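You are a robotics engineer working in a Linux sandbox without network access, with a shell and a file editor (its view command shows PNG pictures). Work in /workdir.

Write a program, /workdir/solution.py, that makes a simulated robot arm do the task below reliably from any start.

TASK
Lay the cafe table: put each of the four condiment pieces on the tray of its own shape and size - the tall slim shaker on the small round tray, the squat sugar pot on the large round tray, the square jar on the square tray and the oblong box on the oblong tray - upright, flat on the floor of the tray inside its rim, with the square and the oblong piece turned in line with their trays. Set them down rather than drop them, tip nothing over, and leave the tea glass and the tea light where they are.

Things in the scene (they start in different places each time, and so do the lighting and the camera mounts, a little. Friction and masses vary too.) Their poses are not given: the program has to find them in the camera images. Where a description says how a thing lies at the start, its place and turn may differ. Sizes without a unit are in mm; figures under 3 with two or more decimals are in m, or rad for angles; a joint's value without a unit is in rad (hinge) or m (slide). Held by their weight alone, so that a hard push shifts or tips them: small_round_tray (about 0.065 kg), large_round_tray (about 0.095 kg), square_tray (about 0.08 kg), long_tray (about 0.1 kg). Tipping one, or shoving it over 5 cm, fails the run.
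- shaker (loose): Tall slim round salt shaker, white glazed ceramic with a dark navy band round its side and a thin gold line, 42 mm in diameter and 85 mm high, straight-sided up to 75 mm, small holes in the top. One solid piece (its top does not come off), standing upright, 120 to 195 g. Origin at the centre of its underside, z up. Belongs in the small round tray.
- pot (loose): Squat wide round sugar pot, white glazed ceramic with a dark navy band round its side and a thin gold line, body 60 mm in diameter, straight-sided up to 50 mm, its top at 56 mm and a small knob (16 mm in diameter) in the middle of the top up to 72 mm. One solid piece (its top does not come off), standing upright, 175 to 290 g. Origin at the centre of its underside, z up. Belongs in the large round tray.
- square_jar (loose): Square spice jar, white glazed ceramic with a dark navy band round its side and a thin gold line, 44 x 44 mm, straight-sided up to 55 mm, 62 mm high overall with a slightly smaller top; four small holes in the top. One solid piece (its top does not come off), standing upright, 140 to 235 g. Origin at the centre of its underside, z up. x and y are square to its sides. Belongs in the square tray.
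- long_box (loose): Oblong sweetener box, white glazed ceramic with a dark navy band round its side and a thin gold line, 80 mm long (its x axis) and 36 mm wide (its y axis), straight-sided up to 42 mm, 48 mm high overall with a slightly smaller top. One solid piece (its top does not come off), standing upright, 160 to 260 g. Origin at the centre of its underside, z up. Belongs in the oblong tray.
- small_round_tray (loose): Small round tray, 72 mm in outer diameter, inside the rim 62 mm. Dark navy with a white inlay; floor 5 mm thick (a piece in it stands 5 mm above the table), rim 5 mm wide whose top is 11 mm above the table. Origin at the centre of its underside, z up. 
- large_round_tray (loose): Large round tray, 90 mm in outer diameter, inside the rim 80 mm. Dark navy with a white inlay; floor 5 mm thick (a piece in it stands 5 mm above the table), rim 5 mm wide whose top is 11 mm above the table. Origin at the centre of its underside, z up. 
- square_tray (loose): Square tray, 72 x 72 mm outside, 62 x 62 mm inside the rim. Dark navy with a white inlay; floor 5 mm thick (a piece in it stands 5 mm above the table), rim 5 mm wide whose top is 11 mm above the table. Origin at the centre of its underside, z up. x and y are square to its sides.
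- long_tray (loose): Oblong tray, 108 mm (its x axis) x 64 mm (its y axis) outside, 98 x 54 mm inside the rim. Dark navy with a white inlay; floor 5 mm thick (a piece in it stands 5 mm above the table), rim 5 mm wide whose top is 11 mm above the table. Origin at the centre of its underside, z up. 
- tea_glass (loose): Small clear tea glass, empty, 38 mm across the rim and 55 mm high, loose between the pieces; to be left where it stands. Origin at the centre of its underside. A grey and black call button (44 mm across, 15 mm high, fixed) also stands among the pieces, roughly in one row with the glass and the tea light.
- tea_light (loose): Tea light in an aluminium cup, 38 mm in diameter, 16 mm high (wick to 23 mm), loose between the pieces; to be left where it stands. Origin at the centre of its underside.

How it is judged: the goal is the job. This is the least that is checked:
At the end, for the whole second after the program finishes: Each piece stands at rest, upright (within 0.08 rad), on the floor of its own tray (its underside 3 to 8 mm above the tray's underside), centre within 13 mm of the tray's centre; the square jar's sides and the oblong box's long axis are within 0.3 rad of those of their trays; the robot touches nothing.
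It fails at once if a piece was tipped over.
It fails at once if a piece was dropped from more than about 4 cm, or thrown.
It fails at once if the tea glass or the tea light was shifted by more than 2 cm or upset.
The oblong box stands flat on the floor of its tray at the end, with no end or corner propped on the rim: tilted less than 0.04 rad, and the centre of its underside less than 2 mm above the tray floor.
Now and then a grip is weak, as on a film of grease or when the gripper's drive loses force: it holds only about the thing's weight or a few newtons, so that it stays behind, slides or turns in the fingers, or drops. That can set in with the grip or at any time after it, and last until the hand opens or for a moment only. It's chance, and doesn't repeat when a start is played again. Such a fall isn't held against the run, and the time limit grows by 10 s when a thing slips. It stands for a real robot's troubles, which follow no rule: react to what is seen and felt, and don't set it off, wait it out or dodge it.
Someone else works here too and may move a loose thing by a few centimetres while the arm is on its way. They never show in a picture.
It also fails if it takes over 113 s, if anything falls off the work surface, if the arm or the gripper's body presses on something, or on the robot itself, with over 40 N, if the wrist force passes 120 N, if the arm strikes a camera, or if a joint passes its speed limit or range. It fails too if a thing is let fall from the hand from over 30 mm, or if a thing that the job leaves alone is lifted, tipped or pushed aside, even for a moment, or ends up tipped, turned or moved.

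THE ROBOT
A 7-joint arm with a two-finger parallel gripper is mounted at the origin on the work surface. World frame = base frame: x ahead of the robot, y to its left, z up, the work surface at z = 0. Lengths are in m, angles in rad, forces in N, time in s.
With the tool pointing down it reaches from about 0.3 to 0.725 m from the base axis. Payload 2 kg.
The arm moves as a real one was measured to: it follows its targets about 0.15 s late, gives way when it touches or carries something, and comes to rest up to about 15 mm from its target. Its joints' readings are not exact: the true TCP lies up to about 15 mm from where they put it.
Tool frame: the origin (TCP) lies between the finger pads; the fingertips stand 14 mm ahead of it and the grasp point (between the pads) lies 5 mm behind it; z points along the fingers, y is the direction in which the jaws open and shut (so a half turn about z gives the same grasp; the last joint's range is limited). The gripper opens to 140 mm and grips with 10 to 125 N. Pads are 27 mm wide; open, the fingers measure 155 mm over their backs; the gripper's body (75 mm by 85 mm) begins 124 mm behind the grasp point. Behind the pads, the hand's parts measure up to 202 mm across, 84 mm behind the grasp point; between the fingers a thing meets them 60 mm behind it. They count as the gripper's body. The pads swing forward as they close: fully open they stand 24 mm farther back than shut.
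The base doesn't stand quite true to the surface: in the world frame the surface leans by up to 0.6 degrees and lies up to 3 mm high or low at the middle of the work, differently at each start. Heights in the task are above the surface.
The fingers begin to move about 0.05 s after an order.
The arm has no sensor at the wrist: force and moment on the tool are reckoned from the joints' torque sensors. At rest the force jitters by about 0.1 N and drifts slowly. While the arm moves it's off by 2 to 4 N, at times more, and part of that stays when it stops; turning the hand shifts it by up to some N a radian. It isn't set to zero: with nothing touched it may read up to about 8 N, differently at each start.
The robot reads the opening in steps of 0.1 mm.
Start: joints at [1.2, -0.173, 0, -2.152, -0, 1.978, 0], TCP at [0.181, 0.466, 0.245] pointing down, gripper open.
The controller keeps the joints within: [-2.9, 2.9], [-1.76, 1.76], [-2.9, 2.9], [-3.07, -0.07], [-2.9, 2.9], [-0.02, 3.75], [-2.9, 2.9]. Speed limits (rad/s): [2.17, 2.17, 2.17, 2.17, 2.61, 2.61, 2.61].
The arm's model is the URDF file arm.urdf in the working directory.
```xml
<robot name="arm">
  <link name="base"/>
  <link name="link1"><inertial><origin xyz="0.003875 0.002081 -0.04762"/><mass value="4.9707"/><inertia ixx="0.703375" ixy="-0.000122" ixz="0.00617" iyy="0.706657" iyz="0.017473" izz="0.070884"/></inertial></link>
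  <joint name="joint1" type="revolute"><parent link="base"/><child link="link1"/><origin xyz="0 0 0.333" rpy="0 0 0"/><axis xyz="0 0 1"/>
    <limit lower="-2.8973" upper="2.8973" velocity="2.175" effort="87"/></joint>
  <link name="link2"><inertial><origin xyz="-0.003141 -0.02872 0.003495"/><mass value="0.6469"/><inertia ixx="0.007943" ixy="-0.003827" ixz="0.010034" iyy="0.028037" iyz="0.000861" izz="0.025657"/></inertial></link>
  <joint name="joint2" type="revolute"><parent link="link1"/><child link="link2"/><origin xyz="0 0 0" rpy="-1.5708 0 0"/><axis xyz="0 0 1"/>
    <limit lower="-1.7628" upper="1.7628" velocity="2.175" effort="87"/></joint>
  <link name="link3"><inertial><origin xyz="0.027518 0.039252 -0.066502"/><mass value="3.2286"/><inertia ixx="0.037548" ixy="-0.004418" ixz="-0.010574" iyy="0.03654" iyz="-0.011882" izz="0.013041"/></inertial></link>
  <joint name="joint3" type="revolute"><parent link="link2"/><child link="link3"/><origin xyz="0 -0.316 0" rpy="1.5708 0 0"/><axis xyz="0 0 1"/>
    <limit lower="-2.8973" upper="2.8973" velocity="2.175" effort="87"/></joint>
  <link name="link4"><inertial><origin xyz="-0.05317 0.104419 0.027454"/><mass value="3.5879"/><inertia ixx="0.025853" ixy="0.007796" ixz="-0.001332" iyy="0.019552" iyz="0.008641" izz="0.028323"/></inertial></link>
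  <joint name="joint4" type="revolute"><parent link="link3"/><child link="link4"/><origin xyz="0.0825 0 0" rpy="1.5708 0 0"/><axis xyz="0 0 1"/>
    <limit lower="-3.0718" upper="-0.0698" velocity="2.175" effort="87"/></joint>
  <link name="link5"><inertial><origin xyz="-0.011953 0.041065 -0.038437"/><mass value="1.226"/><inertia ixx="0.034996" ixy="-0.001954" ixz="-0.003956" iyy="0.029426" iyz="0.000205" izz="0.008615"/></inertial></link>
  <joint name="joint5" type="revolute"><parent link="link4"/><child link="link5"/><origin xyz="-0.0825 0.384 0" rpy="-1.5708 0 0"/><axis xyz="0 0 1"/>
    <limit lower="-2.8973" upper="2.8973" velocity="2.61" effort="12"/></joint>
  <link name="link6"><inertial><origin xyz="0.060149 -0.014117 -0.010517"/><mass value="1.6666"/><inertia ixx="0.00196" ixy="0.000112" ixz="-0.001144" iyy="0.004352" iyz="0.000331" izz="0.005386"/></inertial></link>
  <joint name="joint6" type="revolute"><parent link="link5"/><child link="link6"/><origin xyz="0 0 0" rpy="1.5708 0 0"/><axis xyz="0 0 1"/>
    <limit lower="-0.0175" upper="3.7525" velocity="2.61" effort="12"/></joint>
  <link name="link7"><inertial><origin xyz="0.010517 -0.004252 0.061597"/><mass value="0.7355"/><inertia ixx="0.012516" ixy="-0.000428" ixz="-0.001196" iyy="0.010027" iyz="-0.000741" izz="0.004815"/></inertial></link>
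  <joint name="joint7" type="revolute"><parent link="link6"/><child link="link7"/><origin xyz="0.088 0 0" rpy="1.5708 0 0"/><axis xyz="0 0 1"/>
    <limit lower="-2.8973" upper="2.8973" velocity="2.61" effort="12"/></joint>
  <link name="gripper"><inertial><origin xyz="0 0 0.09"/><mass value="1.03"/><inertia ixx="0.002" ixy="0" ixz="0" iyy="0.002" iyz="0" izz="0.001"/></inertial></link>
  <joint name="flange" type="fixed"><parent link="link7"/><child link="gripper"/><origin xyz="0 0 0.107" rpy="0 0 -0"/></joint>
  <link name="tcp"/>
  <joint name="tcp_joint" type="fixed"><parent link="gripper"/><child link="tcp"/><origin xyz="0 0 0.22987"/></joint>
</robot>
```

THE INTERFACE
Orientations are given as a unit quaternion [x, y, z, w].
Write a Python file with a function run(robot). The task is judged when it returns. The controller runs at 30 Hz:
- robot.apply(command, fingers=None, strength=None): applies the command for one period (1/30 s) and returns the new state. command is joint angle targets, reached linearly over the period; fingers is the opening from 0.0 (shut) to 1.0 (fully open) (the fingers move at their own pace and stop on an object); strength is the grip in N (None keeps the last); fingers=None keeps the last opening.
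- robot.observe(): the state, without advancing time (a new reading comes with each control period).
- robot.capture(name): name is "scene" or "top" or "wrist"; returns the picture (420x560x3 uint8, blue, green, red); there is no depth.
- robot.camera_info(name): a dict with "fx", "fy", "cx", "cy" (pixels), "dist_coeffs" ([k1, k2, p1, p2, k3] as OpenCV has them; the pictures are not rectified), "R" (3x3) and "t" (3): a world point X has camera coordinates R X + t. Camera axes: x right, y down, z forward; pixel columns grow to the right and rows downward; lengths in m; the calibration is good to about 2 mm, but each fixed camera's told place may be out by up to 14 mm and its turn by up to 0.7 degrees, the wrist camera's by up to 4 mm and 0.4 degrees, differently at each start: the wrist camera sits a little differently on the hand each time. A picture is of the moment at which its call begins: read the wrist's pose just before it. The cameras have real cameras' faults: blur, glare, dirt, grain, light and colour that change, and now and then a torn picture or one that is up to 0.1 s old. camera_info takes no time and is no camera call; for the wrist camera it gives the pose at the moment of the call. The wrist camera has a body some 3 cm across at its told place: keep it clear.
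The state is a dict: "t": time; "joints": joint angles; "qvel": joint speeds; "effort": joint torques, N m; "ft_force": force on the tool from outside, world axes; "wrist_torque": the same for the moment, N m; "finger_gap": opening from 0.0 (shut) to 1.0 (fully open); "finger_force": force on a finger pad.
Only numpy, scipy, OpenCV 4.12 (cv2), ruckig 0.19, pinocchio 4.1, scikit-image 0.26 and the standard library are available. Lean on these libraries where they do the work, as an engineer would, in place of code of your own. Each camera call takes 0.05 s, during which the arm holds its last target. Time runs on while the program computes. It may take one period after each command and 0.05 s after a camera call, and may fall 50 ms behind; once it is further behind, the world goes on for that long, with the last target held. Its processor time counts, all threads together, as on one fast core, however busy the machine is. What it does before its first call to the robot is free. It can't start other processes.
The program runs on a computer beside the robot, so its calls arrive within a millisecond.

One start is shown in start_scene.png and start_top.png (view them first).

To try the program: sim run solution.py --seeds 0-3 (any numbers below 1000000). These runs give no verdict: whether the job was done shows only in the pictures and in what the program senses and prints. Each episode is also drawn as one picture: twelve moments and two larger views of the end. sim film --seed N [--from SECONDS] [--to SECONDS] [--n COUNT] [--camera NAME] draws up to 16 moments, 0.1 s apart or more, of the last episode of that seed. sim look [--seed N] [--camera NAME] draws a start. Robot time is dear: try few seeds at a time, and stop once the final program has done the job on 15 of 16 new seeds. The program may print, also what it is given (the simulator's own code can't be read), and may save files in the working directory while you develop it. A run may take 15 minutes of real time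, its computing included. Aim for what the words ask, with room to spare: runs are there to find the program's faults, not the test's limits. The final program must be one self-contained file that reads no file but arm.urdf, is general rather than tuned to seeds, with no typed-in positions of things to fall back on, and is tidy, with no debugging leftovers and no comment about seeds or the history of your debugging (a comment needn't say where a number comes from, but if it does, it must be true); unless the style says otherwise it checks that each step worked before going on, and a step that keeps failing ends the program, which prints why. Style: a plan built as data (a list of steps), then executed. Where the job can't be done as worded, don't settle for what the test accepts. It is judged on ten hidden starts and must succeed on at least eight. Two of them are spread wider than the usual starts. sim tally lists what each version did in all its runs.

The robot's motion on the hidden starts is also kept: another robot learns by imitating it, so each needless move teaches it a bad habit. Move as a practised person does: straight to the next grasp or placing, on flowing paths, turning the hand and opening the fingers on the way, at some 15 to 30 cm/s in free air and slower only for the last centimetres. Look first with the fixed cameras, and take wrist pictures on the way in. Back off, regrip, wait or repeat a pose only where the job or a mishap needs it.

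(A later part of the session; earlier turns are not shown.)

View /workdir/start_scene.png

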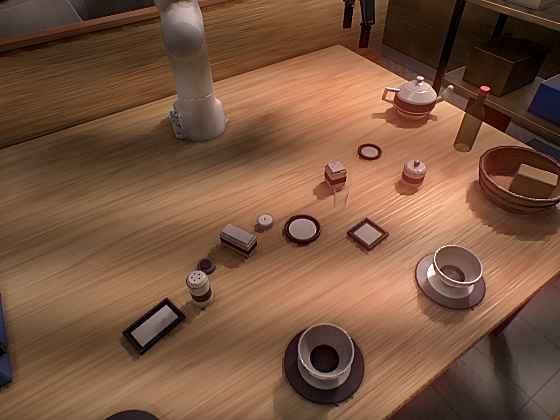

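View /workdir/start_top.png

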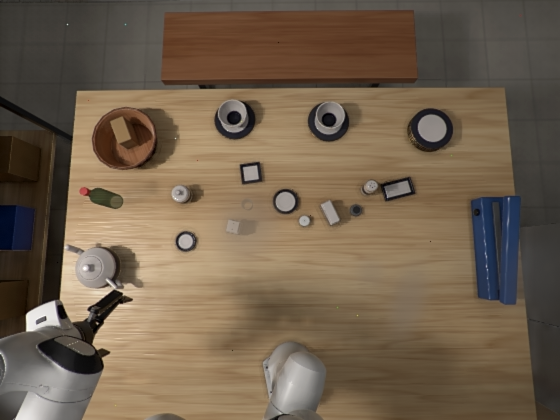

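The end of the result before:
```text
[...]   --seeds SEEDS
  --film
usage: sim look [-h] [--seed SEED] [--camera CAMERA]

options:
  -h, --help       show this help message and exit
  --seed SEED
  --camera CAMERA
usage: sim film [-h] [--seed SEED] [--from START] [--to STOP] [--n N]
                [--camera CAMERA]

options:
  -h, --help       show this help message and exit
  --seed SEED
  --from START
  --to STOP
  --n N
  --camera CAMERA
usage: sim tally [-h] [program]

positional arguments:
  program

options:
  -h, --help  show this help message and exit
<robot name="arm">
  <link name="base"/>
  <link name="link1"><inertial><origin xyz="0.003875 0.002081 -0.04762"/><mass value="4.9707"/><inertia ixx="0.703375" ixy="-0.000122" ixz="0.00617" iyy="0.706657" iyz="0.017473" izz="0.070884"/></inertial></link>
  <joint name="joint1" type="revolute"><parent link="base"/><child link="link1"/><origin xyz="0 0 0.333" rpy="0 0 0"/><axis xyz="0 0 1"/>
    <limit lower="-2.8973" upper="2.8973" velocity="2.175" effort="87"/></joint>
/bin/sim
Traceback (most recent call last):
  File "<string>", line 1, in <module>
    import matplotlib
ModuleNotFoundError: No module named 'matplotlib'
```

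```bash
cd /workdir; mkdir -p dev data; cat > dev/probe0.py <<'E'
import numpy as np, cv2, pickle, time, os
def run(robot):
    out={}
    s=robot.observe(); print(s)
    for n in ("scene","top","wrist"):
        out[n]=(robot.camera_info(n),[robot.capture(n) for _ in range(3)])
        print(n,out[n][0])
    out['s']=robot.observe()
    i=len([f for f in os.listdir('/workdir/data') if f.startswith('p0_')])
    pickle.dump(out,open(f'/workdir/data/p0_{i}.pkl','wb'))
E
time sim run dev/probe0.py --seeds 0-1; ls pics data; sim look --seed 2; ls pics
```

```text
seed 0: ran (1.75 s)
  peaks (forces smoothed over 0.04 s; joint_speed as a share of its limit): {'wrist_N': 0.04, 'joint_speed': 0.0}
  printed:
    {'t': 0.0, 'joints': array([ 1.19999824e+00, -1.72756866e-01,  3.59404855e-06, -2.15165848e+00,
           -8.41186536e-08,  1.97837940e+00,  3.10872014e-06]), 'qvel': array([-0.00240188, -0.00132414, -0.00196687,  0.00028024,  0.00121515,
            0.00409428,  0.00047601]), 'effort': array([  0.52263651, -26.68052932,   0.28911786,  24.177041  ,
             0.90118029,   2.33371903,  -0.0321658 ]), 'ft_force': array([ 1.45015141,  0.96686458, -1.50337809]), 'wrist_torque': array([ 0.11688612, -0.31002958, -0.08701793]), 'finger_force': 0.0, 'finger_gap': 0.9996785714285713}
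    scene {'fx': 377.475, 'fy': 377.06666666666666, 'cx': 287.94083333333333, 'cy': 210.02499999999998, 'dist_coeffs': array([-5.457e-02,  6.415e-02,  2.800e-04, -1.000e-05, -2.073e-02]), 'R': array([[ 0.56118398,  0.82763832,  0.00934593],
           [ 0.62698441, -0.41770407, -0.65758182],
           [-0.54033608,  0.37488414, -0.75332516]]), 't': array([-0.29927354, -0.28208408,  1.23530523])}
    top {'fx': 341.50375, 'fy': 341.02250000000004, 'cx': 284.65375, 'cy': 210.17375, 'dist_coeffs': array([-0.05142,  0.05872, -0.00047,  0.00085, -0.01933]), 'R': array([[-0.01301453, -0.99990621, -0.0042664 ],
           [-0.99121815,  0.01346274, -0.13154973],
           [ 0.13159483,  0.00251687, -0.99130039]]), 't': array([0.01106349, 0.52428506, 1.11313922])}
    wrist {'fx': 378.34999999999997, 'fy': 378.175, 'cx': 280.375, 'cy': 209.85, 'dist_coeffs': array([-0.028 ,  0.0185,  0.    ,  0.    ,  0.    ]), 'R': array([[-0.93185931,  0.36281794,  0.00117469],
           [ 0.35188164,  0.90297211,  0.2466185 ],
           [ 0.0884169 ,  0.23022709, -0.96911193]]), 't': array([-0.0255438 , -0.51784029,  0.33837276])}
seed 1: ran (1.75 s)
  peaks (forces smoothed over 0.04 s; joint_speed as a share of its limit): {'wrist_N': 0.04, 'joint_speed': 0.0}
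  printed:
    {'t': 0.0, 'joints': array([ 1.20000017e+00, -1.72745953e-01,  6.22131763e-07, -2.15165370e+00,
            4.05510975e-07,  1.97838408e+00, -7.57817713e-07]), 'qvel': array([-0.00213317,  0.00013582,  0.00260184,  0.00202146,  0.00158206,
            0.00172413,  0.00102351]), 'effort': array([  0.11423234, -25.68440938,  -0.10628617,  24.7013859 ,
             0.64699363,   2.96486422,  -0.03779862]), 'ft_force': array([-0.35892849, -2.21960807, -0.42268414]), 'wrist_torque': array([-0.08140644,  0.02043468, -0.08568119]), 'finger_force': 0.0, 'finger_gap': 0.9996785714285713}
    scene {'fx': 377.475, 'fy': 377.06666666666666, 'cx': 287.94083333333333, 'cy': 210.02499999999998, 'dist_coeffs': array([-5.457e-02,  6.415e-02,  2.800e-04, -1.000e-05, -2.073e-02]), 'R': array([[ 0.58533563,  0.81078331,  0.00355212],
           [ 0.59190176, -0.42431435, -0.6852807 ],
           [-0.55410694,  0.40322172, -0.72827038]]), 't': array([-0.31843823, -0.27624854,  1.2176536 ])}
    top {'fx': 341.50375, 'fy': 341.02250000000004, 'cx': 284.65375, 'cy': 210.17375, 'dist_coeffs': array([-0.05142,  0.05872, -0.00047,  0.00085, -0.01933]), 'R': array([[-0.02011815, -0.99977336, -0.00696378],
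           [-0.99101261,  0.0208622 , -0.13213166],
           [ 0.13224699,  0.00424295, -0.99120771]]), 't': array([0.03704465, 0.50779515, 1.12898515])}
    wrist {'fx': 378.34999999999997, 'fy': 378.175, 'cx': 280.375, 'cy': 209.85, 'dist_coeffs': array([-0.028 ,  0.0185,  0.    ,  0.    ,  0.    ]), 'R': array([[-0.93185922,  0.36281816,  0.00117489],
           [ 0.35188219,  0.90297277,  0.2466153 ],
           [ 0.08841562,  0.23022416, -0.96911275]]), 't': array([-0.02554747, -0.51784126,  0.33837155])}
2 run
data:
p0_0.pkl
p0_1.pkl

pics:
picture: /workdir/pics/look_1.png
look_1.png

real	0m17.213s
user	0m0.062s
sys	0m0.004s
```

```bash
cd /workdir; cat > dev/show0.py <<'E'
import pickle,cv2,numpy as np
for i in (0,1):
    d=pickle.load(open(f'data/p0_{i}.pkl','rb'))
    a=[cv2.resize(d[n][1][0],None,fx=1.6,fy=1.6,interpolation=cv2.INTER_CUBIC) for n in('scene','top','wrist')]
    t=cv2.resize(d['top'][1][0][120:288,160:440],(896,538),interpolation=cv2.INTER_CUBIC)
    t=np.vstack([t,np.zeros((672-538,896,3),np.uint8)])
    cv2.imwrite(f'pics/s{i}.png',np.vstack([np.hstack(a[:2]),np.hstack([a[2],t])]))
    for n in ('scene','top','wrist'):
        c=d[n][0]; print(n,-c['R'].T@c['t'])
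E
python3 dev/show0.py
```

View /workdir/pics/s0.png

View /workdir/pics/s1.png

View /workdir/pics/look_1.png

```text
scene [ 1.02461555 -0.35001619  0.69860439]
top [0.35467177 0.0216523  1.18641258]
wrist [0.12849515 0.39896433 0.45565777]
scene [ 1.01228983 -0.33323375  0.74789014]
top [0.37334149 0.00120251 1.1724721 ]
wrist [0.12849739 0.39896051 0.45566008]
```

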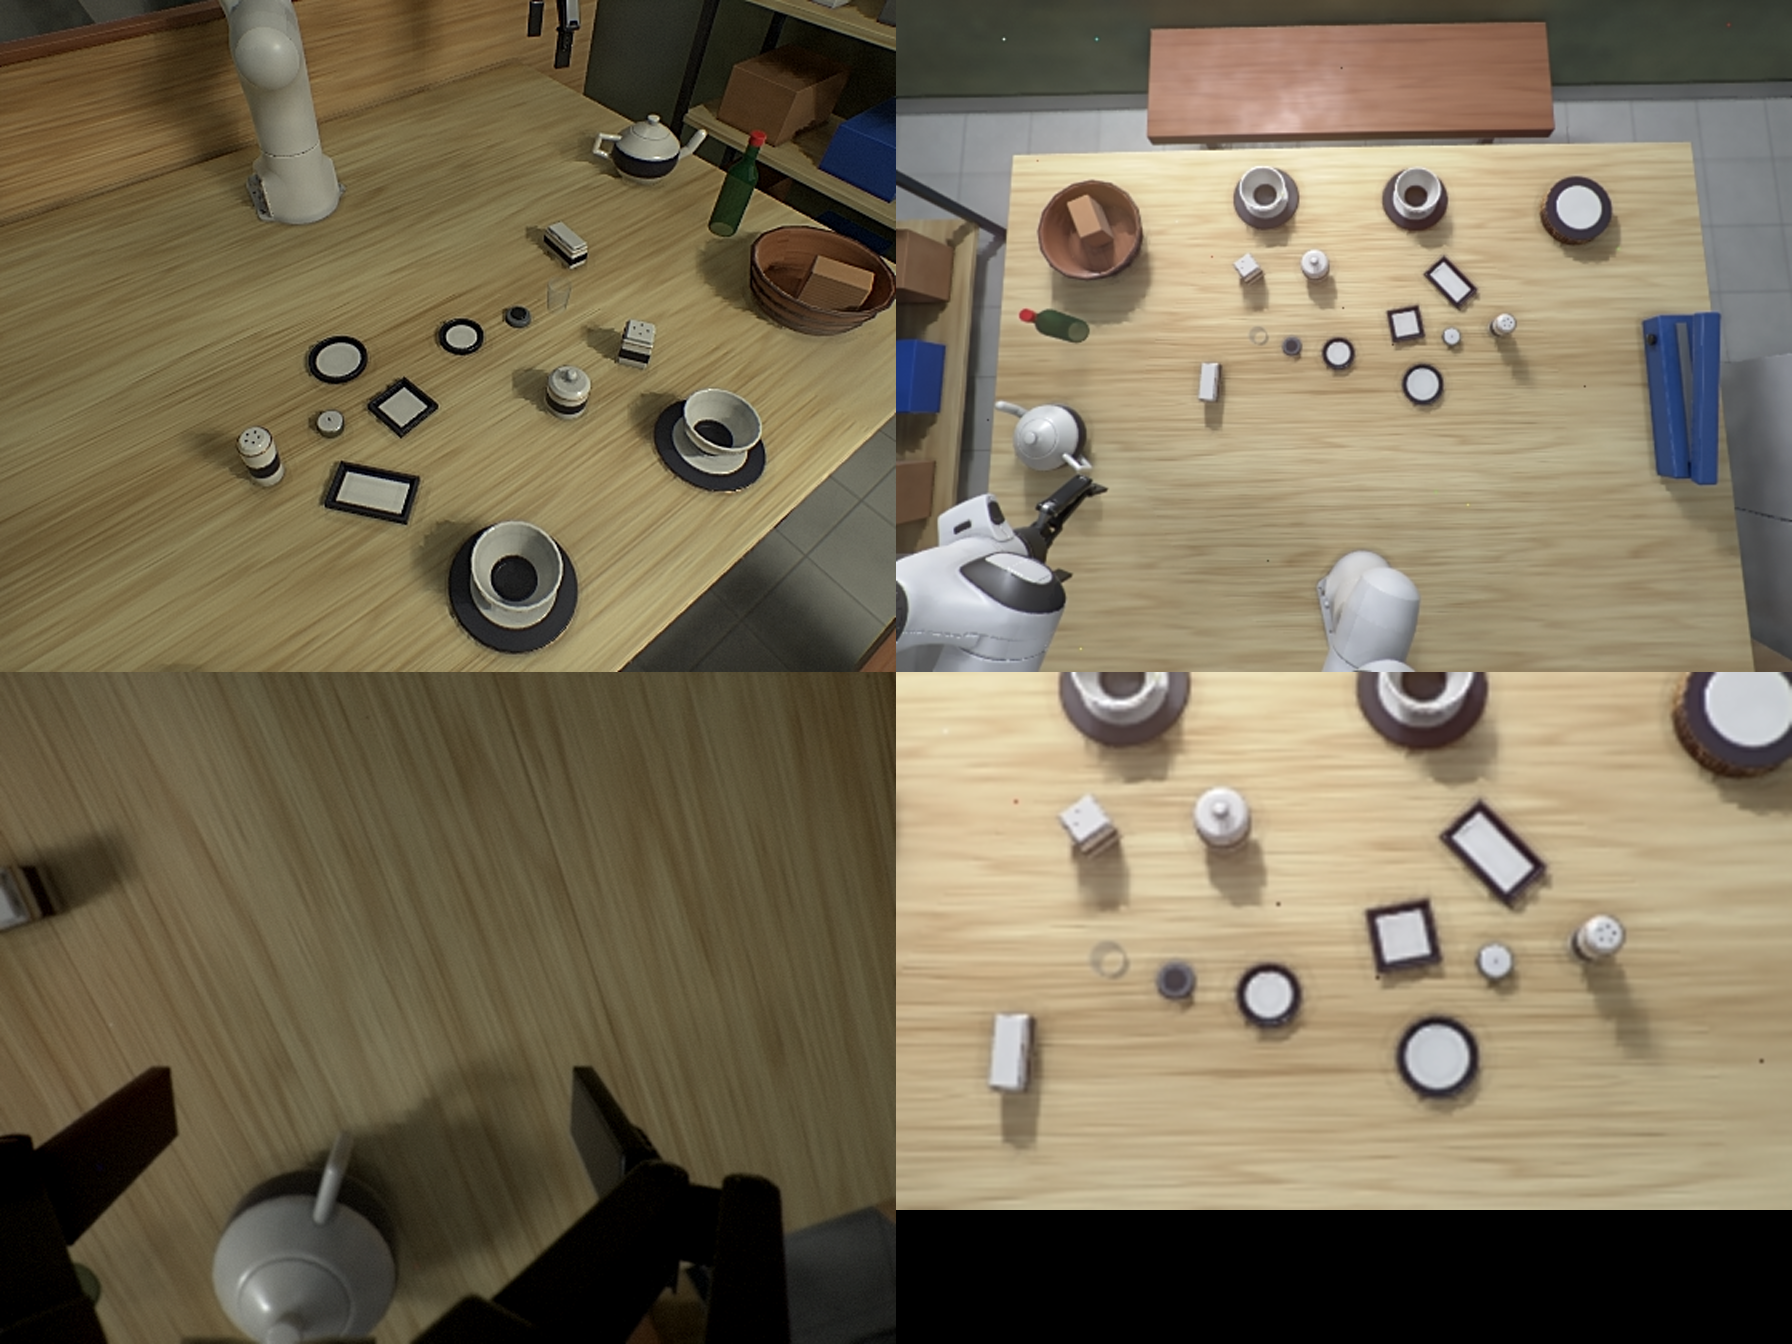

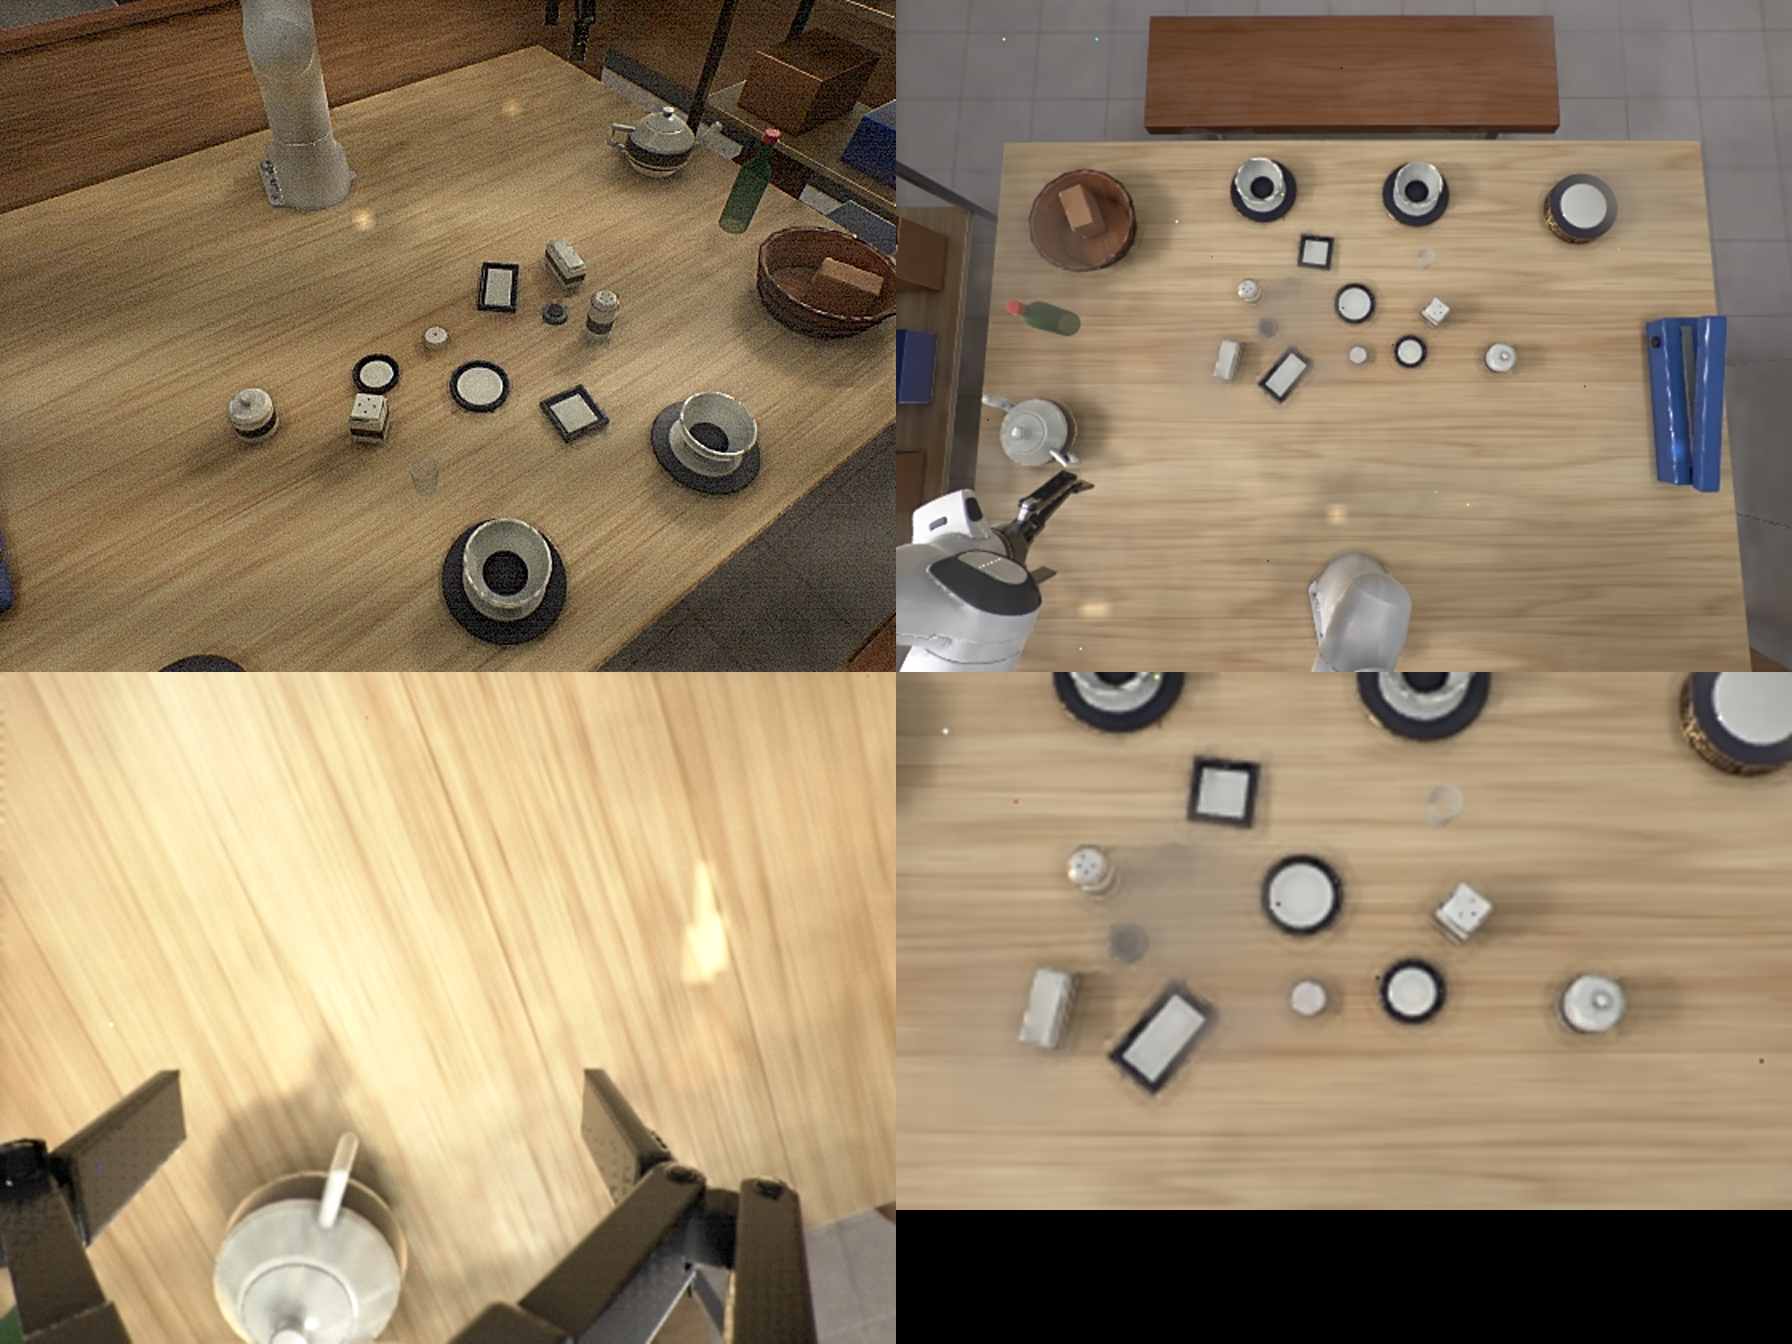

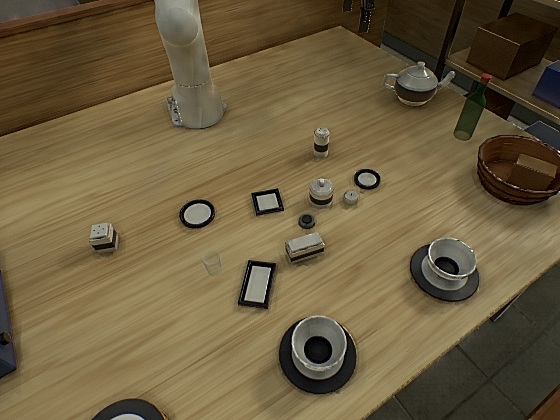

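```bash
cd /workdir; cat > dev/px.py <<'E'
import pickle,cv2,numpy as np
d=pickle.load(open('data/p0_0.pkl','rb'))
c=d['top'][0]
K=np.array([[c['fx'],0,c['cx']],[0,c['fy'],c['cy']],[0,0,1]])
def g(u,v,z):
    u=160+(u-896+.5)/3.2-.5; v=120+(v-672+.5)/3.2-.5
    p=cv2.undistortPoints(np.array([[[u,v]]],float),K,c['dist_coeffs'])[0,0]
    r=c['R'].T@np.r_[p,1]; o=-c['R'].T@c['t']; return (o+r*(z-o[2])/r[2]).round(3)
for n,a in dict(jar=(1085,820,.062),pot=(1221,815,.056),shaker=(1603,935,.085),box=(1010,1052,.048),lt=(1493,853,.008),sq=(1403,936,.008),sm=(1269,995,.008),lg=(1437,1056,.008),glass=(1108,960,.05),light=(1495,962,.016),btn=(1176,980,.015),cup=(1125,685,.01)).items(): print(n,g(*a))
E
python3 dev/px.py
```

```text
jar [0.661 0.247 0.062]
pot [0.665 0.103 0.056]
shaker [ 0.522 -0.288  0.085]
box [0.417 0.328 0.048]
lt [ 0.628 -0.193  0.008]
sq [ 0.538 -0.091  0.008]
sm [0.476 0.057 0.008]
lg [ 0.406 -0.123  0.008]
glass [0.512 0.224 0.05 ]
light [ 0.506 -0.188  0.016]
btn [0.494 0.157 0.015]
cup [0.831 0.214 0.01 ]
```

```bash
cd /workdir; cat > dev/kin.py <<'E'
import numpy as np, pinocchio as pin
M=pin.buildModelFromUrdf('/workdir/arm.urdf'); D=M.createData(); F=M.getFrameId('tcp')
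def fk(q):
    pin.framesForwardKinematics(M,D,np.asarray(q,float)); T=D.oMf[F]; return T.translation.copy(),T.rotation.copy()
def down(y):
    c,s=np.cos(y),np.sin(y); return np.array([[c,s,0],[s,-c,0],[0,0,-1.]])
def ik(p,R,q):
    q=q.copy()
    for _ in range(8):
        pp,RR=fk(q); e=np.r_[p-pp,pin.log3(R@RR.T),-q[2]]
        J=np.vstack([pin.computeFrameJacobian(M,D,q,F,pin.LOCAL_WORLD_ALIGNED),np.eye(7)[2]])
        q+=np.linalg.solve(J.T@J+1e-6*np.eye(7),J.T@e)
    return q
E
cat dev/kin.py > dev/probe1.py; cat >> dev/probe1.py <<'E'
import pickle,os
def run(robot):
    log=[];pics=[]
    s=robot.observe(); q=s['joints'].copy(); p,R=fk(q); cur=np.r_[p,np.arctan2(R[1,0],R[0,0])]; print(cur,R)
    def snap(n='wrist'):
        st=robot.observe(); pics.append((n,st,robot.camera_info(n),robot.capture(n)))
    snap('top');snap('scene')
    def go(t,T,g=None,hold=.7):
        nonlocal cur,q
        t=np.array(t,float); n=int(T*30)
        for i in range(1,n+1+int(hold*30)):
            u=min(i/n,1); u=u**3*(10-15*u+6*u*u); x=cur+(t-cur)*u
            q=ik(x[:3],down(x[3]),q); s=robot.apply(q,fingers=g); log.append((x,q.copy(),s))
        cur=t; snap()
    go([.417,.328,.2,.6],1.5,.5); go([.417,.328,.11,.0],1.0)
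    go([.66,.247,.17,.5],1.5); go([.66,.247,.11,.5],.7)
    go([.665,.103,.13,.2],1.2,.65)
    go([.476,.057,.13,.2],1.2,.4); go([.476,.057,.06,.2],.7,.3)
    go([.512,.224,.13,.2],1.4,.0)
    go([.538,-.091,.14,-.2],1.8,.5);go([.628,-.193,.14,-.8],1.2,1.)
    go([.522,-.288,.14,-.5],1.2,.5); snap('top');snap('scene')
    i=len([f for f in os.listdir('/workdir/data') if f.startswith('p1_')])
    pickle.dump((log,pics),open(f'/workdir/data/p1_{i}.pkl','wb'))
E
time sim run dev/probe1.py --seeds 0
cat > dev/show1.py <<'E'
import pickle,cv2,numpy as np,sys
sys.path.insert(0,'dev'); from kin import *
np.set_printoptions(precision=4,suppress=True,linewidth=170)
log,pics=pickle.load(open('data/p1_0.pkl','rb'))
im=[p[3] for p in pics[2:14]]
cv2.imwrite('pics/w.png',np.vstack([np.hstack(im[i:i+3]) for i in range(0,12,3)]))
for n,s,c,_ in pics[2:4]:
    p,R=fk(s['joints']); print(R.T@(-c['R'].T@c['t']-p), '\n',c['R']@R)
for i,(x,q,s) in enumerate(log):
    if i%4==0 and i<330: p,R=fk(s['joints']); print(f"{s['t']:.2f}",x[:3],(p-x[:3])*1000,(s['joints']-q)*1000,s['ft_force'].round(1),round(s['finger_gap'],3))
E
python3 dev/show1.py
```

View /workdir/pics/w.png

```text
seed 0: ran (23.21 s, 0.06 s of it while the program computed)
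  peaks (forces smoothed over 0.04 s; joint_speed as a share of its limit): {'wrist_N': 1.64, 'joint_speed': 0.55}
  printed:
    [0.18116726 0.46600435 0.24488816 1.19999997] [[ 3.62357734e-01  9.32039074e-01 -1.95324255e-04]
     [ 9.32038948e-01 -3.62357786e-01 -4.84353962e-04]
     [-5.22214083e-04 -6.54040901e-06 -9.99999864e-01]]
seed 0 drawn, picture: /workdir/pics/film_3_0.png
1 run
[-0.0817 -0.0248 -0.2107] 
 [[ 0.0005 -1.     -0.0012]
 [ 0.969   0.0008 -0.2471]
 [ 0.2471 -0.001   0.969 ]]
[-0.0817 -0.0248 -0.2107] 
 [[ 0.0005 -1.     -0.0012]
 [ 0.969   0.0008 -0.2471]
 [ 0.2471 -0.001   0.969 ]]
0.13 [0.1812 0.466  0.2449] [-0.0223  0.0141  0.0045] [ 0.05    0.5147 -0.001   0.6809  0.005  -0.6861 -0.0127] [ 1.5  0.9 -1.5] 1.0
0.27 [0.1839 0.4644 0.2444] [-2.7231  1.5834  0.5058] [ 6.228   1.6683 -0.0017  3.2214  0.0064 -2.0969 -0.6974] [ 1.4  0.7 -1.8] 0.811
0.40 [0.1948 0.458  0.2423] [-12.4683   7.2313   2.2817] [29.341   5.7276 -0.7503 12.3146  0.0077 -7.7777 -3.3593] [ 0.4  0.9 -1. ] 0.573
0.53 [0.2162 0.4455 0.2382] [-24.5615  13.9941   4.2523] [ 60.7997  10.7776  -4.3175  23.8317   0.0109 -18.7046  -8.1176] [-0.6  2.4 -2.1] 0.5
0.67 [0.2472 0.4274 0.2323] [-34.2992  18.4742   5.8855] [ 89.3962  11.2385 -11.0291  30.6263   0.0049 -34.0949 -14.3745] [-0.6  2.  -2.1] 0.5
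0.80 [0.2844 0.4056 0.2252] [-40.6099  20.0464   7.5372] [108.6096   1.0299 -18.1459  25.7404   0.0114 -46.7691 -21.91  ] [ 0.8  2.5 -2.2] 0.5
0.93 [0.3234 0.3827 0.2178] [-42.5983  19.2392   8.9911] [113.967  -19.6334 -23.3652   7.05     0.0092 -47.3038 -31.1559] [ 1.2  0.9 -2.5] 0.5
1.07 [0.3595 0.3617 0.2109] [-39.8841  15.8175   8.8714] [104.072  -37.4293 -25.4707 -13.9895   0.0078 -40.1034 -42.0817] [ 2.5  0.2 -1.5] 0.5
1.20 [0.3883 0.3448 0.2055] [-33.3225   9.4727   5.5158] [ 82.8703 -45.8438 -25.6405 -34.0701   0.0085 -24.3897 -51.708 ] [ 3.9  0.9 -2.8] 0.5
1.33 [0.407  0.3338 0.2019] [-23.3873   2.6115   2.5073] [ 57.8674 -40.4863 -25.6384 -37.4764   0.0089 -13.2807 -50.4665] [ 3.  -0.2 -1.9] 0.5
1.47 [0.4156 0.3288 0.2003] [-12.382   -2.9705   0.3857] [ 35.4021 -25.0947 -25.6421 -25.9084   0.0076  -9.219  -41.2241] [ 4.3 -0.3 -1.9] 0.5
1.60 [0.417 0.328 0.2  ] [-4.5967 -6.0026 -1.2754] [ 20.8652  -9.8475 -24.8663 -12.3059   0.0086  -9.0487 -29.6125] [ 3.7  0.7 -2.5] 0.5
1.73 [0.417 0.328 0.2  ] [-3.134  -4.8934 -1.5427] [ 17.5449  -4.3773 -21.502   -6.6503   0.0072  -9.0499 -20.0314] [ 4.   0.5 -3. ] 0.5
1.87 [0.417 0.328 0.2  ] [-3.8769 -3.332  -1.1751] [ 17.5436  -4.3376 -18.2385  -5.8091   0.0066  -9.0475 -14.7035] [ 4.4  0.4 -3.1] 0.5
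2.00 [0.417 0.328 0.2  ] [-3.8717 -3.2911 -1.1454] [ 17.332   -4.3368 -17.9684  -5.7435   0.0077  -9.0486 -13.7302] [ 4.8  0.4 -3.4] 0.5
2.13 [0.417 0.328 0.2  ] [-3.7443 -3.4537 -1.1449] [ 16.9418  -4.3402 -17.9703  -5.7468   0.0054  -9.0462 -13.7295] [ 4.7  0.6 -3.9] 0.5
2.27 [0.417 0.328 0.2  ] [-3.7358 -3.4644 -1.1465] [ 16.9138  -4.3363 -17.9707  -5.7459   0.0103  -9.0456 -13.695 ] [ 4.6  0.7 -3.9] 0.5
2.45 [0.417  0.328  0.1992] [-3.7339 -3.4661 -0.376 ] [ 16.9136  -5.0363 -17.9744  -4.5184   0.0085 -10.9722 -18.7991] [ 4.5  0.7 -3.9] 0.5
2.58 [0.417  0.328  0.1922] [-3.7555 -3.4827  6.5588] [ 16.9122 -11.4467 -17.9727   6.4801   0.011  -28.5753 -60.8298] [ 5.1  0.6 -3.3] 0.5
2.72 [0.417  0.328  0.1765] [-4.0498 -3.7474 18.7359] [  16.8878  -21.7649  -17.9717   27.9279    0.0091  -64.3387 -131.5057] [ 3.6  0.4 -2.1] 0.5
2.85 [0.417 0.328 0.155] [-4.3092 -4.032  25.8332] [  16.8469  -29.382   -17.972    39.6007    0.0071  -88.3299 -192.1837] [ 3.7 -1.6 -0.8] 0.5
2.98 [0.417  0.328  0.1335] [-4.836  -4.556  23.9671] [  16.8379  -29.112   -17.9735   36.7673    0.0089  -90.3959 -212.0331] [ 3.8 -0.3 -2.1] 0.5
3.12 [0.417  0.328  0.1178] [-4.9847 -4.8075 15.8738] [  16.8445  -19.5468  -17.9711   27.2368    0.0106  -74.2376 -181.0042] [ 4.7 -1.6 -2.9] 0.5
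3.25 [0.417  0.328  0.1108] [-4.5738 -4.614   5.5362] [  16.8415   -4.1841  -17.97     17.4094    0.0118  -49.0888 -113.7695] [ 5.  -2.5 -1.5] 0.5
3.38 [0.417 0.328 0.11 ] [-3.7498 -4.0363 -1.311 ] [ 16.837    7.2485 -17.9711  11.8259   0.0107 -29.9799 -50.6368] [ 4.6 -3.  -2. ] 0.5
3.52 [0.417 0.328 0.11 ] [-2.8892 -3.3672 -1.6357] [ 16.8341   8.2018 -17.9699  11.3805   0.0089 -25.4303 -24.7154] [ 2.9 -2.  -1.5] 0.5
3.65 [0.417 0.328 0.11 ] [-2.648  -3.1815 -1.564 ] [ 16.8272   8.2032 -17.9692  11.3802   0.0105 -24.53   -16.9161] [ 3.1 -2.4 -2.3] 0.5
3.78 [0.417 0.328 0.11 ] [-2.6002 -3.1799 -1.5533] [ 16.7769   8.2004 -17.9725  11.3808   0.0103 -24.4189 -14.6156] [ 3.1 -2.4 -2.3] 0.5
3.92 [0.417 0.328 0.11 ] [-2.5916 -3.1859 -1.5522] [ 16.7547   8.201  -17.9694  11.3829   0.0103 -24.4127 -13.9364] [ 3.2 -2.4 -2.3] 0.5
4.05 [0.417 0.328 0.11 ] [-2.5941 -3.1889 -1.5557] [ 16.7567   8.2049 -17.9734  11.3802   0.0119 -24.4172 -13.7247] [ 3.  -2.4 -2.2] 0.5
4.23 [0.4185 0.3275 0.1104] [-4.0735 -2.6966 -1.9211] [ 19.202    6.438  -17.9694   8.0051   0.0108 -22.8     -8.1384] [ 3.1 -2.4 -2.2] 0.5
4.37 [0.4273 0.3246 0.1125] [-12.1072  -0.1991  -4.0053] [ 32.0677  -4.2352 -17.969  -12.265    0.007  -12.2521  24.3204] [ 2.3 -2.4 -3.4] 0.5
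4.50 [0.4466 0.3181 0.1173] [-25.6181   3.7623  -6.4167] [ 52.2931 -29.0571 -17.9702 -53.3834   0.0102   9.985   86.9548] [ 3.  -2.8 -2.6] 0.5
4.63 [0.4763 0.3082 0.1246] [-36.48     8.3263  -6.3289] [  67.9661  -64.3229  -17.9703 -105.1075    0.0092   45.2587  140.4986] [ 1.7 -1.8 -2.6] 0.5
4.77 [0.5134 0.2959 0.1338] [-41.5806  11.6583  -6.6081] [  73.3839  -95.8694  -17.9713 -156.7937    0.0082   89.2368  175.1587] [ 3.1 -2.1 -2.5] 0.5
4.90 [0.5536 0.2825 0.1437] [-44.0351  11.6201  -7.3885] [  70.3003 -118.4316  -17.9676 -196.9704    0.0061  117.374   188.9764] [ 3.3 -1.6 -2.7] 0.5
5.03 [0.592  0.2697 0.1532] [-41.8667   9.8368  -6.9087] [  61.362  -130.8533  -17.9695 -219.8536    0.008   132.4574  182.0358] [ 5.1 -1.7 -0.7] 0.5
5.17 [0.6239 0.259  0.1611] [-34.9793   6.6723  -5.6073] [  48.934  -129.9535  -17.9725 -220.7345    0.0068  135.2299  156.8708] [ 3.3 -2.5 -0.1] 0.5
5.30 [0.6459 0.2517 0.1665] [-24.4535   2.8108  -4.2161] [  35.5294 -112.3898  -17.9714 -194.0994    0.0082  123.5676  118.9005] [ 5.6  0.1 -2.9] 0.5
5.43 [0.6572 0.2479 0.1693] [-12.3357  -0.6681  -3.0114] [  23.5364  -79.5849  -17.9735 -141.1638    0.0056   97.9475   76.2293] [ 4.5 -3.  -1.9] 0.5
5.57 [0.66  0.247 0.17 ] [-1.9847 -2.5838 -2.1937] [ 15.4472 -42.6621 -17.9691 -80.1726   0.0068  66.9938  39.9434] [ 4.  -1.  -2.3] 0.5
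5.70 [0.66  0.247 0.17 ] [ 2.3949 -1.9794 -2.0727] [ 13.7394 -20.3759 -17.7354 -43.2621   0.0091  46.1354  22.621 ] [ 3.6 -1.5 -3. ] 0.5
5.83 [0.66  0.247 0.17 ] [ 2.4557 -0.5986 -1.7784] [ 13.738  -14.3224 -15.9435 -31.9958   0.0059  37.1962  18.6017] [ 3.6 -0.3 -2.9] 0.5
5.97 [0.66  0.247 0.17 ] [ 2.1682 -0.4755 -1.1215] [ 13.7361 -14.0853 -15.6412 -29.612    0.008   33.7851  17.2748] [ 4.1 -1.2 -2.5] 0.5
6.10 [0.66  0.247 0.17 ] [ 2.0532 -0.5171 -1.0166] [ 13.7367 -14.0855 -15.6404 -29.2349   0.0067  32.9694  16.7915] [ 4.  -0.4 -3. ] 0.5
6.23 [0.66  0.247 0.17 ] [ 1.9971 -0.5398 -1.0331] [ 13.736  -14.0842 -15.642  -29.2315   0.0073  32.7854  16.638 ] [ 4.2 -0.7 -3. ] 0.5
6.42 [0.66   0.247  0.1696] [ 1.9904 -0.5409 -0.5882] [ 13.7393 -14.341  -15.6434 -28.4887   0.0068  31.767   16.5877] [ 4.2 -0.6 -3. ] 0.5
6.55 [0.66   0.247  0.1613] [ 1.929  -0.5655  7.3663] [ 13.7368 -18.9303 -15.6421 -15.1756   0.0077  13.4637  16.5807] [ 4.1 -0.5 -2.5] 0.5
6.68 [0.66   0.247  0.1427] [ 0.7322 -1.0286 20.9501] [ 13.7391 -25.0919 -15.6399  11.8783   0.0069 -27.0184  16.5826] [ 4.1  0.9 -0.7] 0.5
6.82 [0.66   0.247  0.1226] [-4.0625 -2.9057 23.9775] [ 13.7376 -22.837  -15.642   28.5596   0.0087 -63.8425  16.5833] [ 2.8 -0.4 -1.5] 0.5
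6.95 [0.66   0.247  0.1114] [-5.1854 -3.4487 11.6289] [ 13.7351  -7.6244 -15.6406  23.047    0.0069 -52.8398  16.5834] [ 2.9 -1.2 -1.8] 0.5
7.08 [0.66  0.247 0.11 ] [-4.2949 -3.1929 -2.4915] [ 13.7395   9.658  -15.645   14.2092   0.0122 -27.5823  16.5818] [ 3.4 -0.2 -3.4] 0.5
7.22 [0.66  0.247 0.11 ] [-2.8223 -2.6456 -3.8806] [ 13.7368  12.1963 -15.6404  13.8569   0.0057 -20.7842  16.58  ] [ 3.7  1.  -1.6] 0.5
7.35 [0.66  0.247 0.11 ] [-2.1197 -2.3791 -3.577 ] [ 13.7342  12.1937 -15.6393  14.1984   0.0108 -19.0156  16.5823] [ 4.  -0.  -2.4] 0.5
7.48 [0.66  0.247 0.11 ] [-2.095  -2.3721 -3.5723] [ 13.7346  12.1963 -15.6415  14.1989   0.0076 -18.939   16.5826] [ 4.1 -0.1 -2.5] 0.5
7.62 [0.66  0.247 0.11 ] [-2.094  -2.3715 -3.5728] [ 13.7395  12.1963 -15.6456  14.1968   0.0062 -18.9327  16.5815] [ 4.2 -0.  -2.5] 0.5
7.75 [0.66  0.247 0.11 ] [-2.0941 -2.3685 -3.5746] [ 13.7384  12.1993 -15.6407  14.1964   0.0069 -18.9274  16.5794] [ 4.2  0.  -2.6] 0.5
7.93 [0.6601 0.2453 0.1102] [-2.1464 -0.7132 -3.8046] [ 15.967   14.2331 -15.6418  16.9065   0.007  -19.5938  15.3627] [ 4.4  0.1 -2.5] 0.63
8.07 [0.6604 0.236  0.1115] [-2.1031  7.6823 -5.0939] [ 27.1678  25.3906 -15.6415  31.6612   0.0084 -23.1453   8.5455] [ 4.3  0.9 -2.4] 0.65
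8.20 [0.661  0.2168 0.1142] [-0.0987 19.9672 -7.301 ] [ 42.9227  46.2066 -15.6425  59.3826   0.008  -29.4068  -5.1514] [ 3.5  1.2 -1.9] 0.65
8.33 [0.662  0.1899 0.1179] [ 3.5971 28.5334 -8.8598] [ 53.6133  64.9942 -15.6423  85.0482   0.0072 -35.7947 -23.649 ] [ 3.8  0.1 -0.7] 0.65
8.47 [0.663  0.1601 0.1221] [ 5.5923 29.3673 -9.1254] [ 55.1455  70.0773 -15.6638  92.0709   0.0062 -39.9095 -42.4193] [ 5.4 -0.2 -3. ] 0.65
8.60 [0.664  0.1332 0.1258] [ 5.6297 23.9568 -7.7491] [ 48.5681  62.8623 -15.6714  83.7703   0.0074 -41.1656 -50.0485] [ 5.1 -2.2 -3.3] 0.65
8.73 [0.6646 0.114  0.1285] [ 4.3137 14.6583 -5.7275] [ 36.211   50.027  -15.6684  68.5413   0.0098 -40.5072 -47.31  ] [ 5.6 -0.9 -2.6] 0.65
8.87 [0.6649 0.1047 0.1298] [ 2.9955  4.1715 -3.9957] [ 21.5149  37.8455 -15.6731  53.7034   0.0046 -38.0787 -38.2728] [ 4.5 -1.4 -1.9] 0.65
9.00 [0.665 0.103 0.13 ] [ 2.0437 -3.1615 -3.0914] [ 11.037   29.8435 -15.6724  43.37     0.0088 -35.3803 -27.2993] [ 3.8 -2.9 -1.5] 0.65
9.13 [0.665 0.103 0.13 ] [ 1.3831 -3.3635 -3.2791] [  9.8913  27.36   -14.6959  38.876    0.0071 -32.9293 -18.943 ] [ 3.3 -2.5 -2.3] 0.65
9.27 [0.665 0.103 0.13 ] [ 1.1075 -1.8484 -3.7153] [  9.8931  27.3267 -12.4783  37.6258   0.0117 -31.4142 -14.8188] [ 3.7 -2.4 -1.1] 0.65
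9.40 [0.665 0.103 0.13 ] [ 1.1669 -1.7497 -3.7446] [  9.8928  27.3252 -12.3489  37.4903   0.0082 -31.0168 -13.9393] [ 4.  -2.4 -1.4] 0.65
9.53 [0.665 0.103 0.13 ] [ 1.1936 -1.744  -3.7365] [  9.8939  27.3218 -12.3477  37.4887   0.0081 -30.9363 -13.7257] [ 4.2 -2.8 -1.5] 0.65
9.67 [0.665 0.103 0.13 ] [ 1.1987 -1.7446 -3.7344] [  9.893   27.3221 -12.3487  37.4919   0.0076 -30.9258 -13.6537] [ 3.9 -2.9 -1.4] 0.65
9.85 [0.664  0.1028 0.13  ] [ 2.1745 -1.5073 -3.7271] [ 10.0152  30.4357 -12.3444  42.3532   0.0081 -32.6254 -13.5082] [ 4.1 -2.9 -1.4] 0.579
9.98 [0.6548 0.1005 0.13  ] [10.8318  0.6447 -3.9445] [ 11.2358  58.8583 -12.3501  85.8806   0.009  -48.2216 -12.2907] [ 4.5 -3.5 -1.1] 0.401
10.12 [0.6328 0.0952 0.13  ] [27.3998  5.0307 -5.1024] [ 14.1286 113.887  -12.3481 166.4639   0.0086 -77.219   -9.2283] [ 6.7 -0.5 -1.5] 0.4
10.25 [0.5995 0.0871 0.13  ] [44.4904  9.0779 -6.371 ] [  16.8814  169.4328  -12.3481  242.2162    0.0075 -105.2505   -4.1771] [ 6.8 -1.5 -2.5] 0.4
10.38 [0.5607 0.0776 0.13  ] [54.4164 10.9196 -6.1287] [  18.4253  200.8378  -12.3475  278.3325    0.0098 -120.1258    2.4883] [ 5.8 -0.9 -3.1] 0.4
10.52 [0.5238 0.0686 0.13  ] [52.5204 10.548  -4.6491] [  19.2658  197.7925  -12.3462  263.8357    0.0119 -117.6931    9.7545] [ 5.2 -1.4 -3.2] 0.4
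10.65 [0.4956 0.0618 0.13  ] [39.4535  8.3714 -3.3335] [  19.1391  162.7096  -12.3452  208.0516    0.005  -100.9196   16.0453] [ 5.3 -2.4 -2.1] 0.4
10.78 [0.4801 0.058  0.13  ] [20.6228  5.1294 -2.6755] [ 17.5779 106.8266 -12.3463 132.0103   0.0054 -77.2443  19.4732] [ 4.  -1.5 -1.6] 0.4
10.92 [0.476 0.057 0.13 ] [ 3.8631  2.1107 -2.1593] [ 15.3938  50.4418 -12.3466  62.2111   0.0087 -54.1356  18.7797] [ 4.3 -1.3 -3.4] 0.4
11.05 [0.476 0.057 0.13 ] [-2.9898  1.0218 -1.7006] [ 14.6971  21.0163 -12.3481  26.7721   0.0112 -37.4174  18.1556] [ 5.  -1.9 -3.3] 0.4
11.18 [0.476 0.057 0.13 ] [-2.6728  1.0663 -2.0548] [ 14.6899  17.849  -12.3493  20.8443   0.0096 -29.1778  18.1485] [ 4.7 -2.2 -3.7] 0.4
11.32 [0.476 0.057 0.13 ] [-2.1719  1.1276 -2.0345] [ 14.6883  17.8505 -12.3474  20.5207   0.0098 -27.185   18.1465] [ 4.  -2.4 -3.9] 0.4

real	0m33.069s
user	0m0.032s
sys	0m0.024s
```

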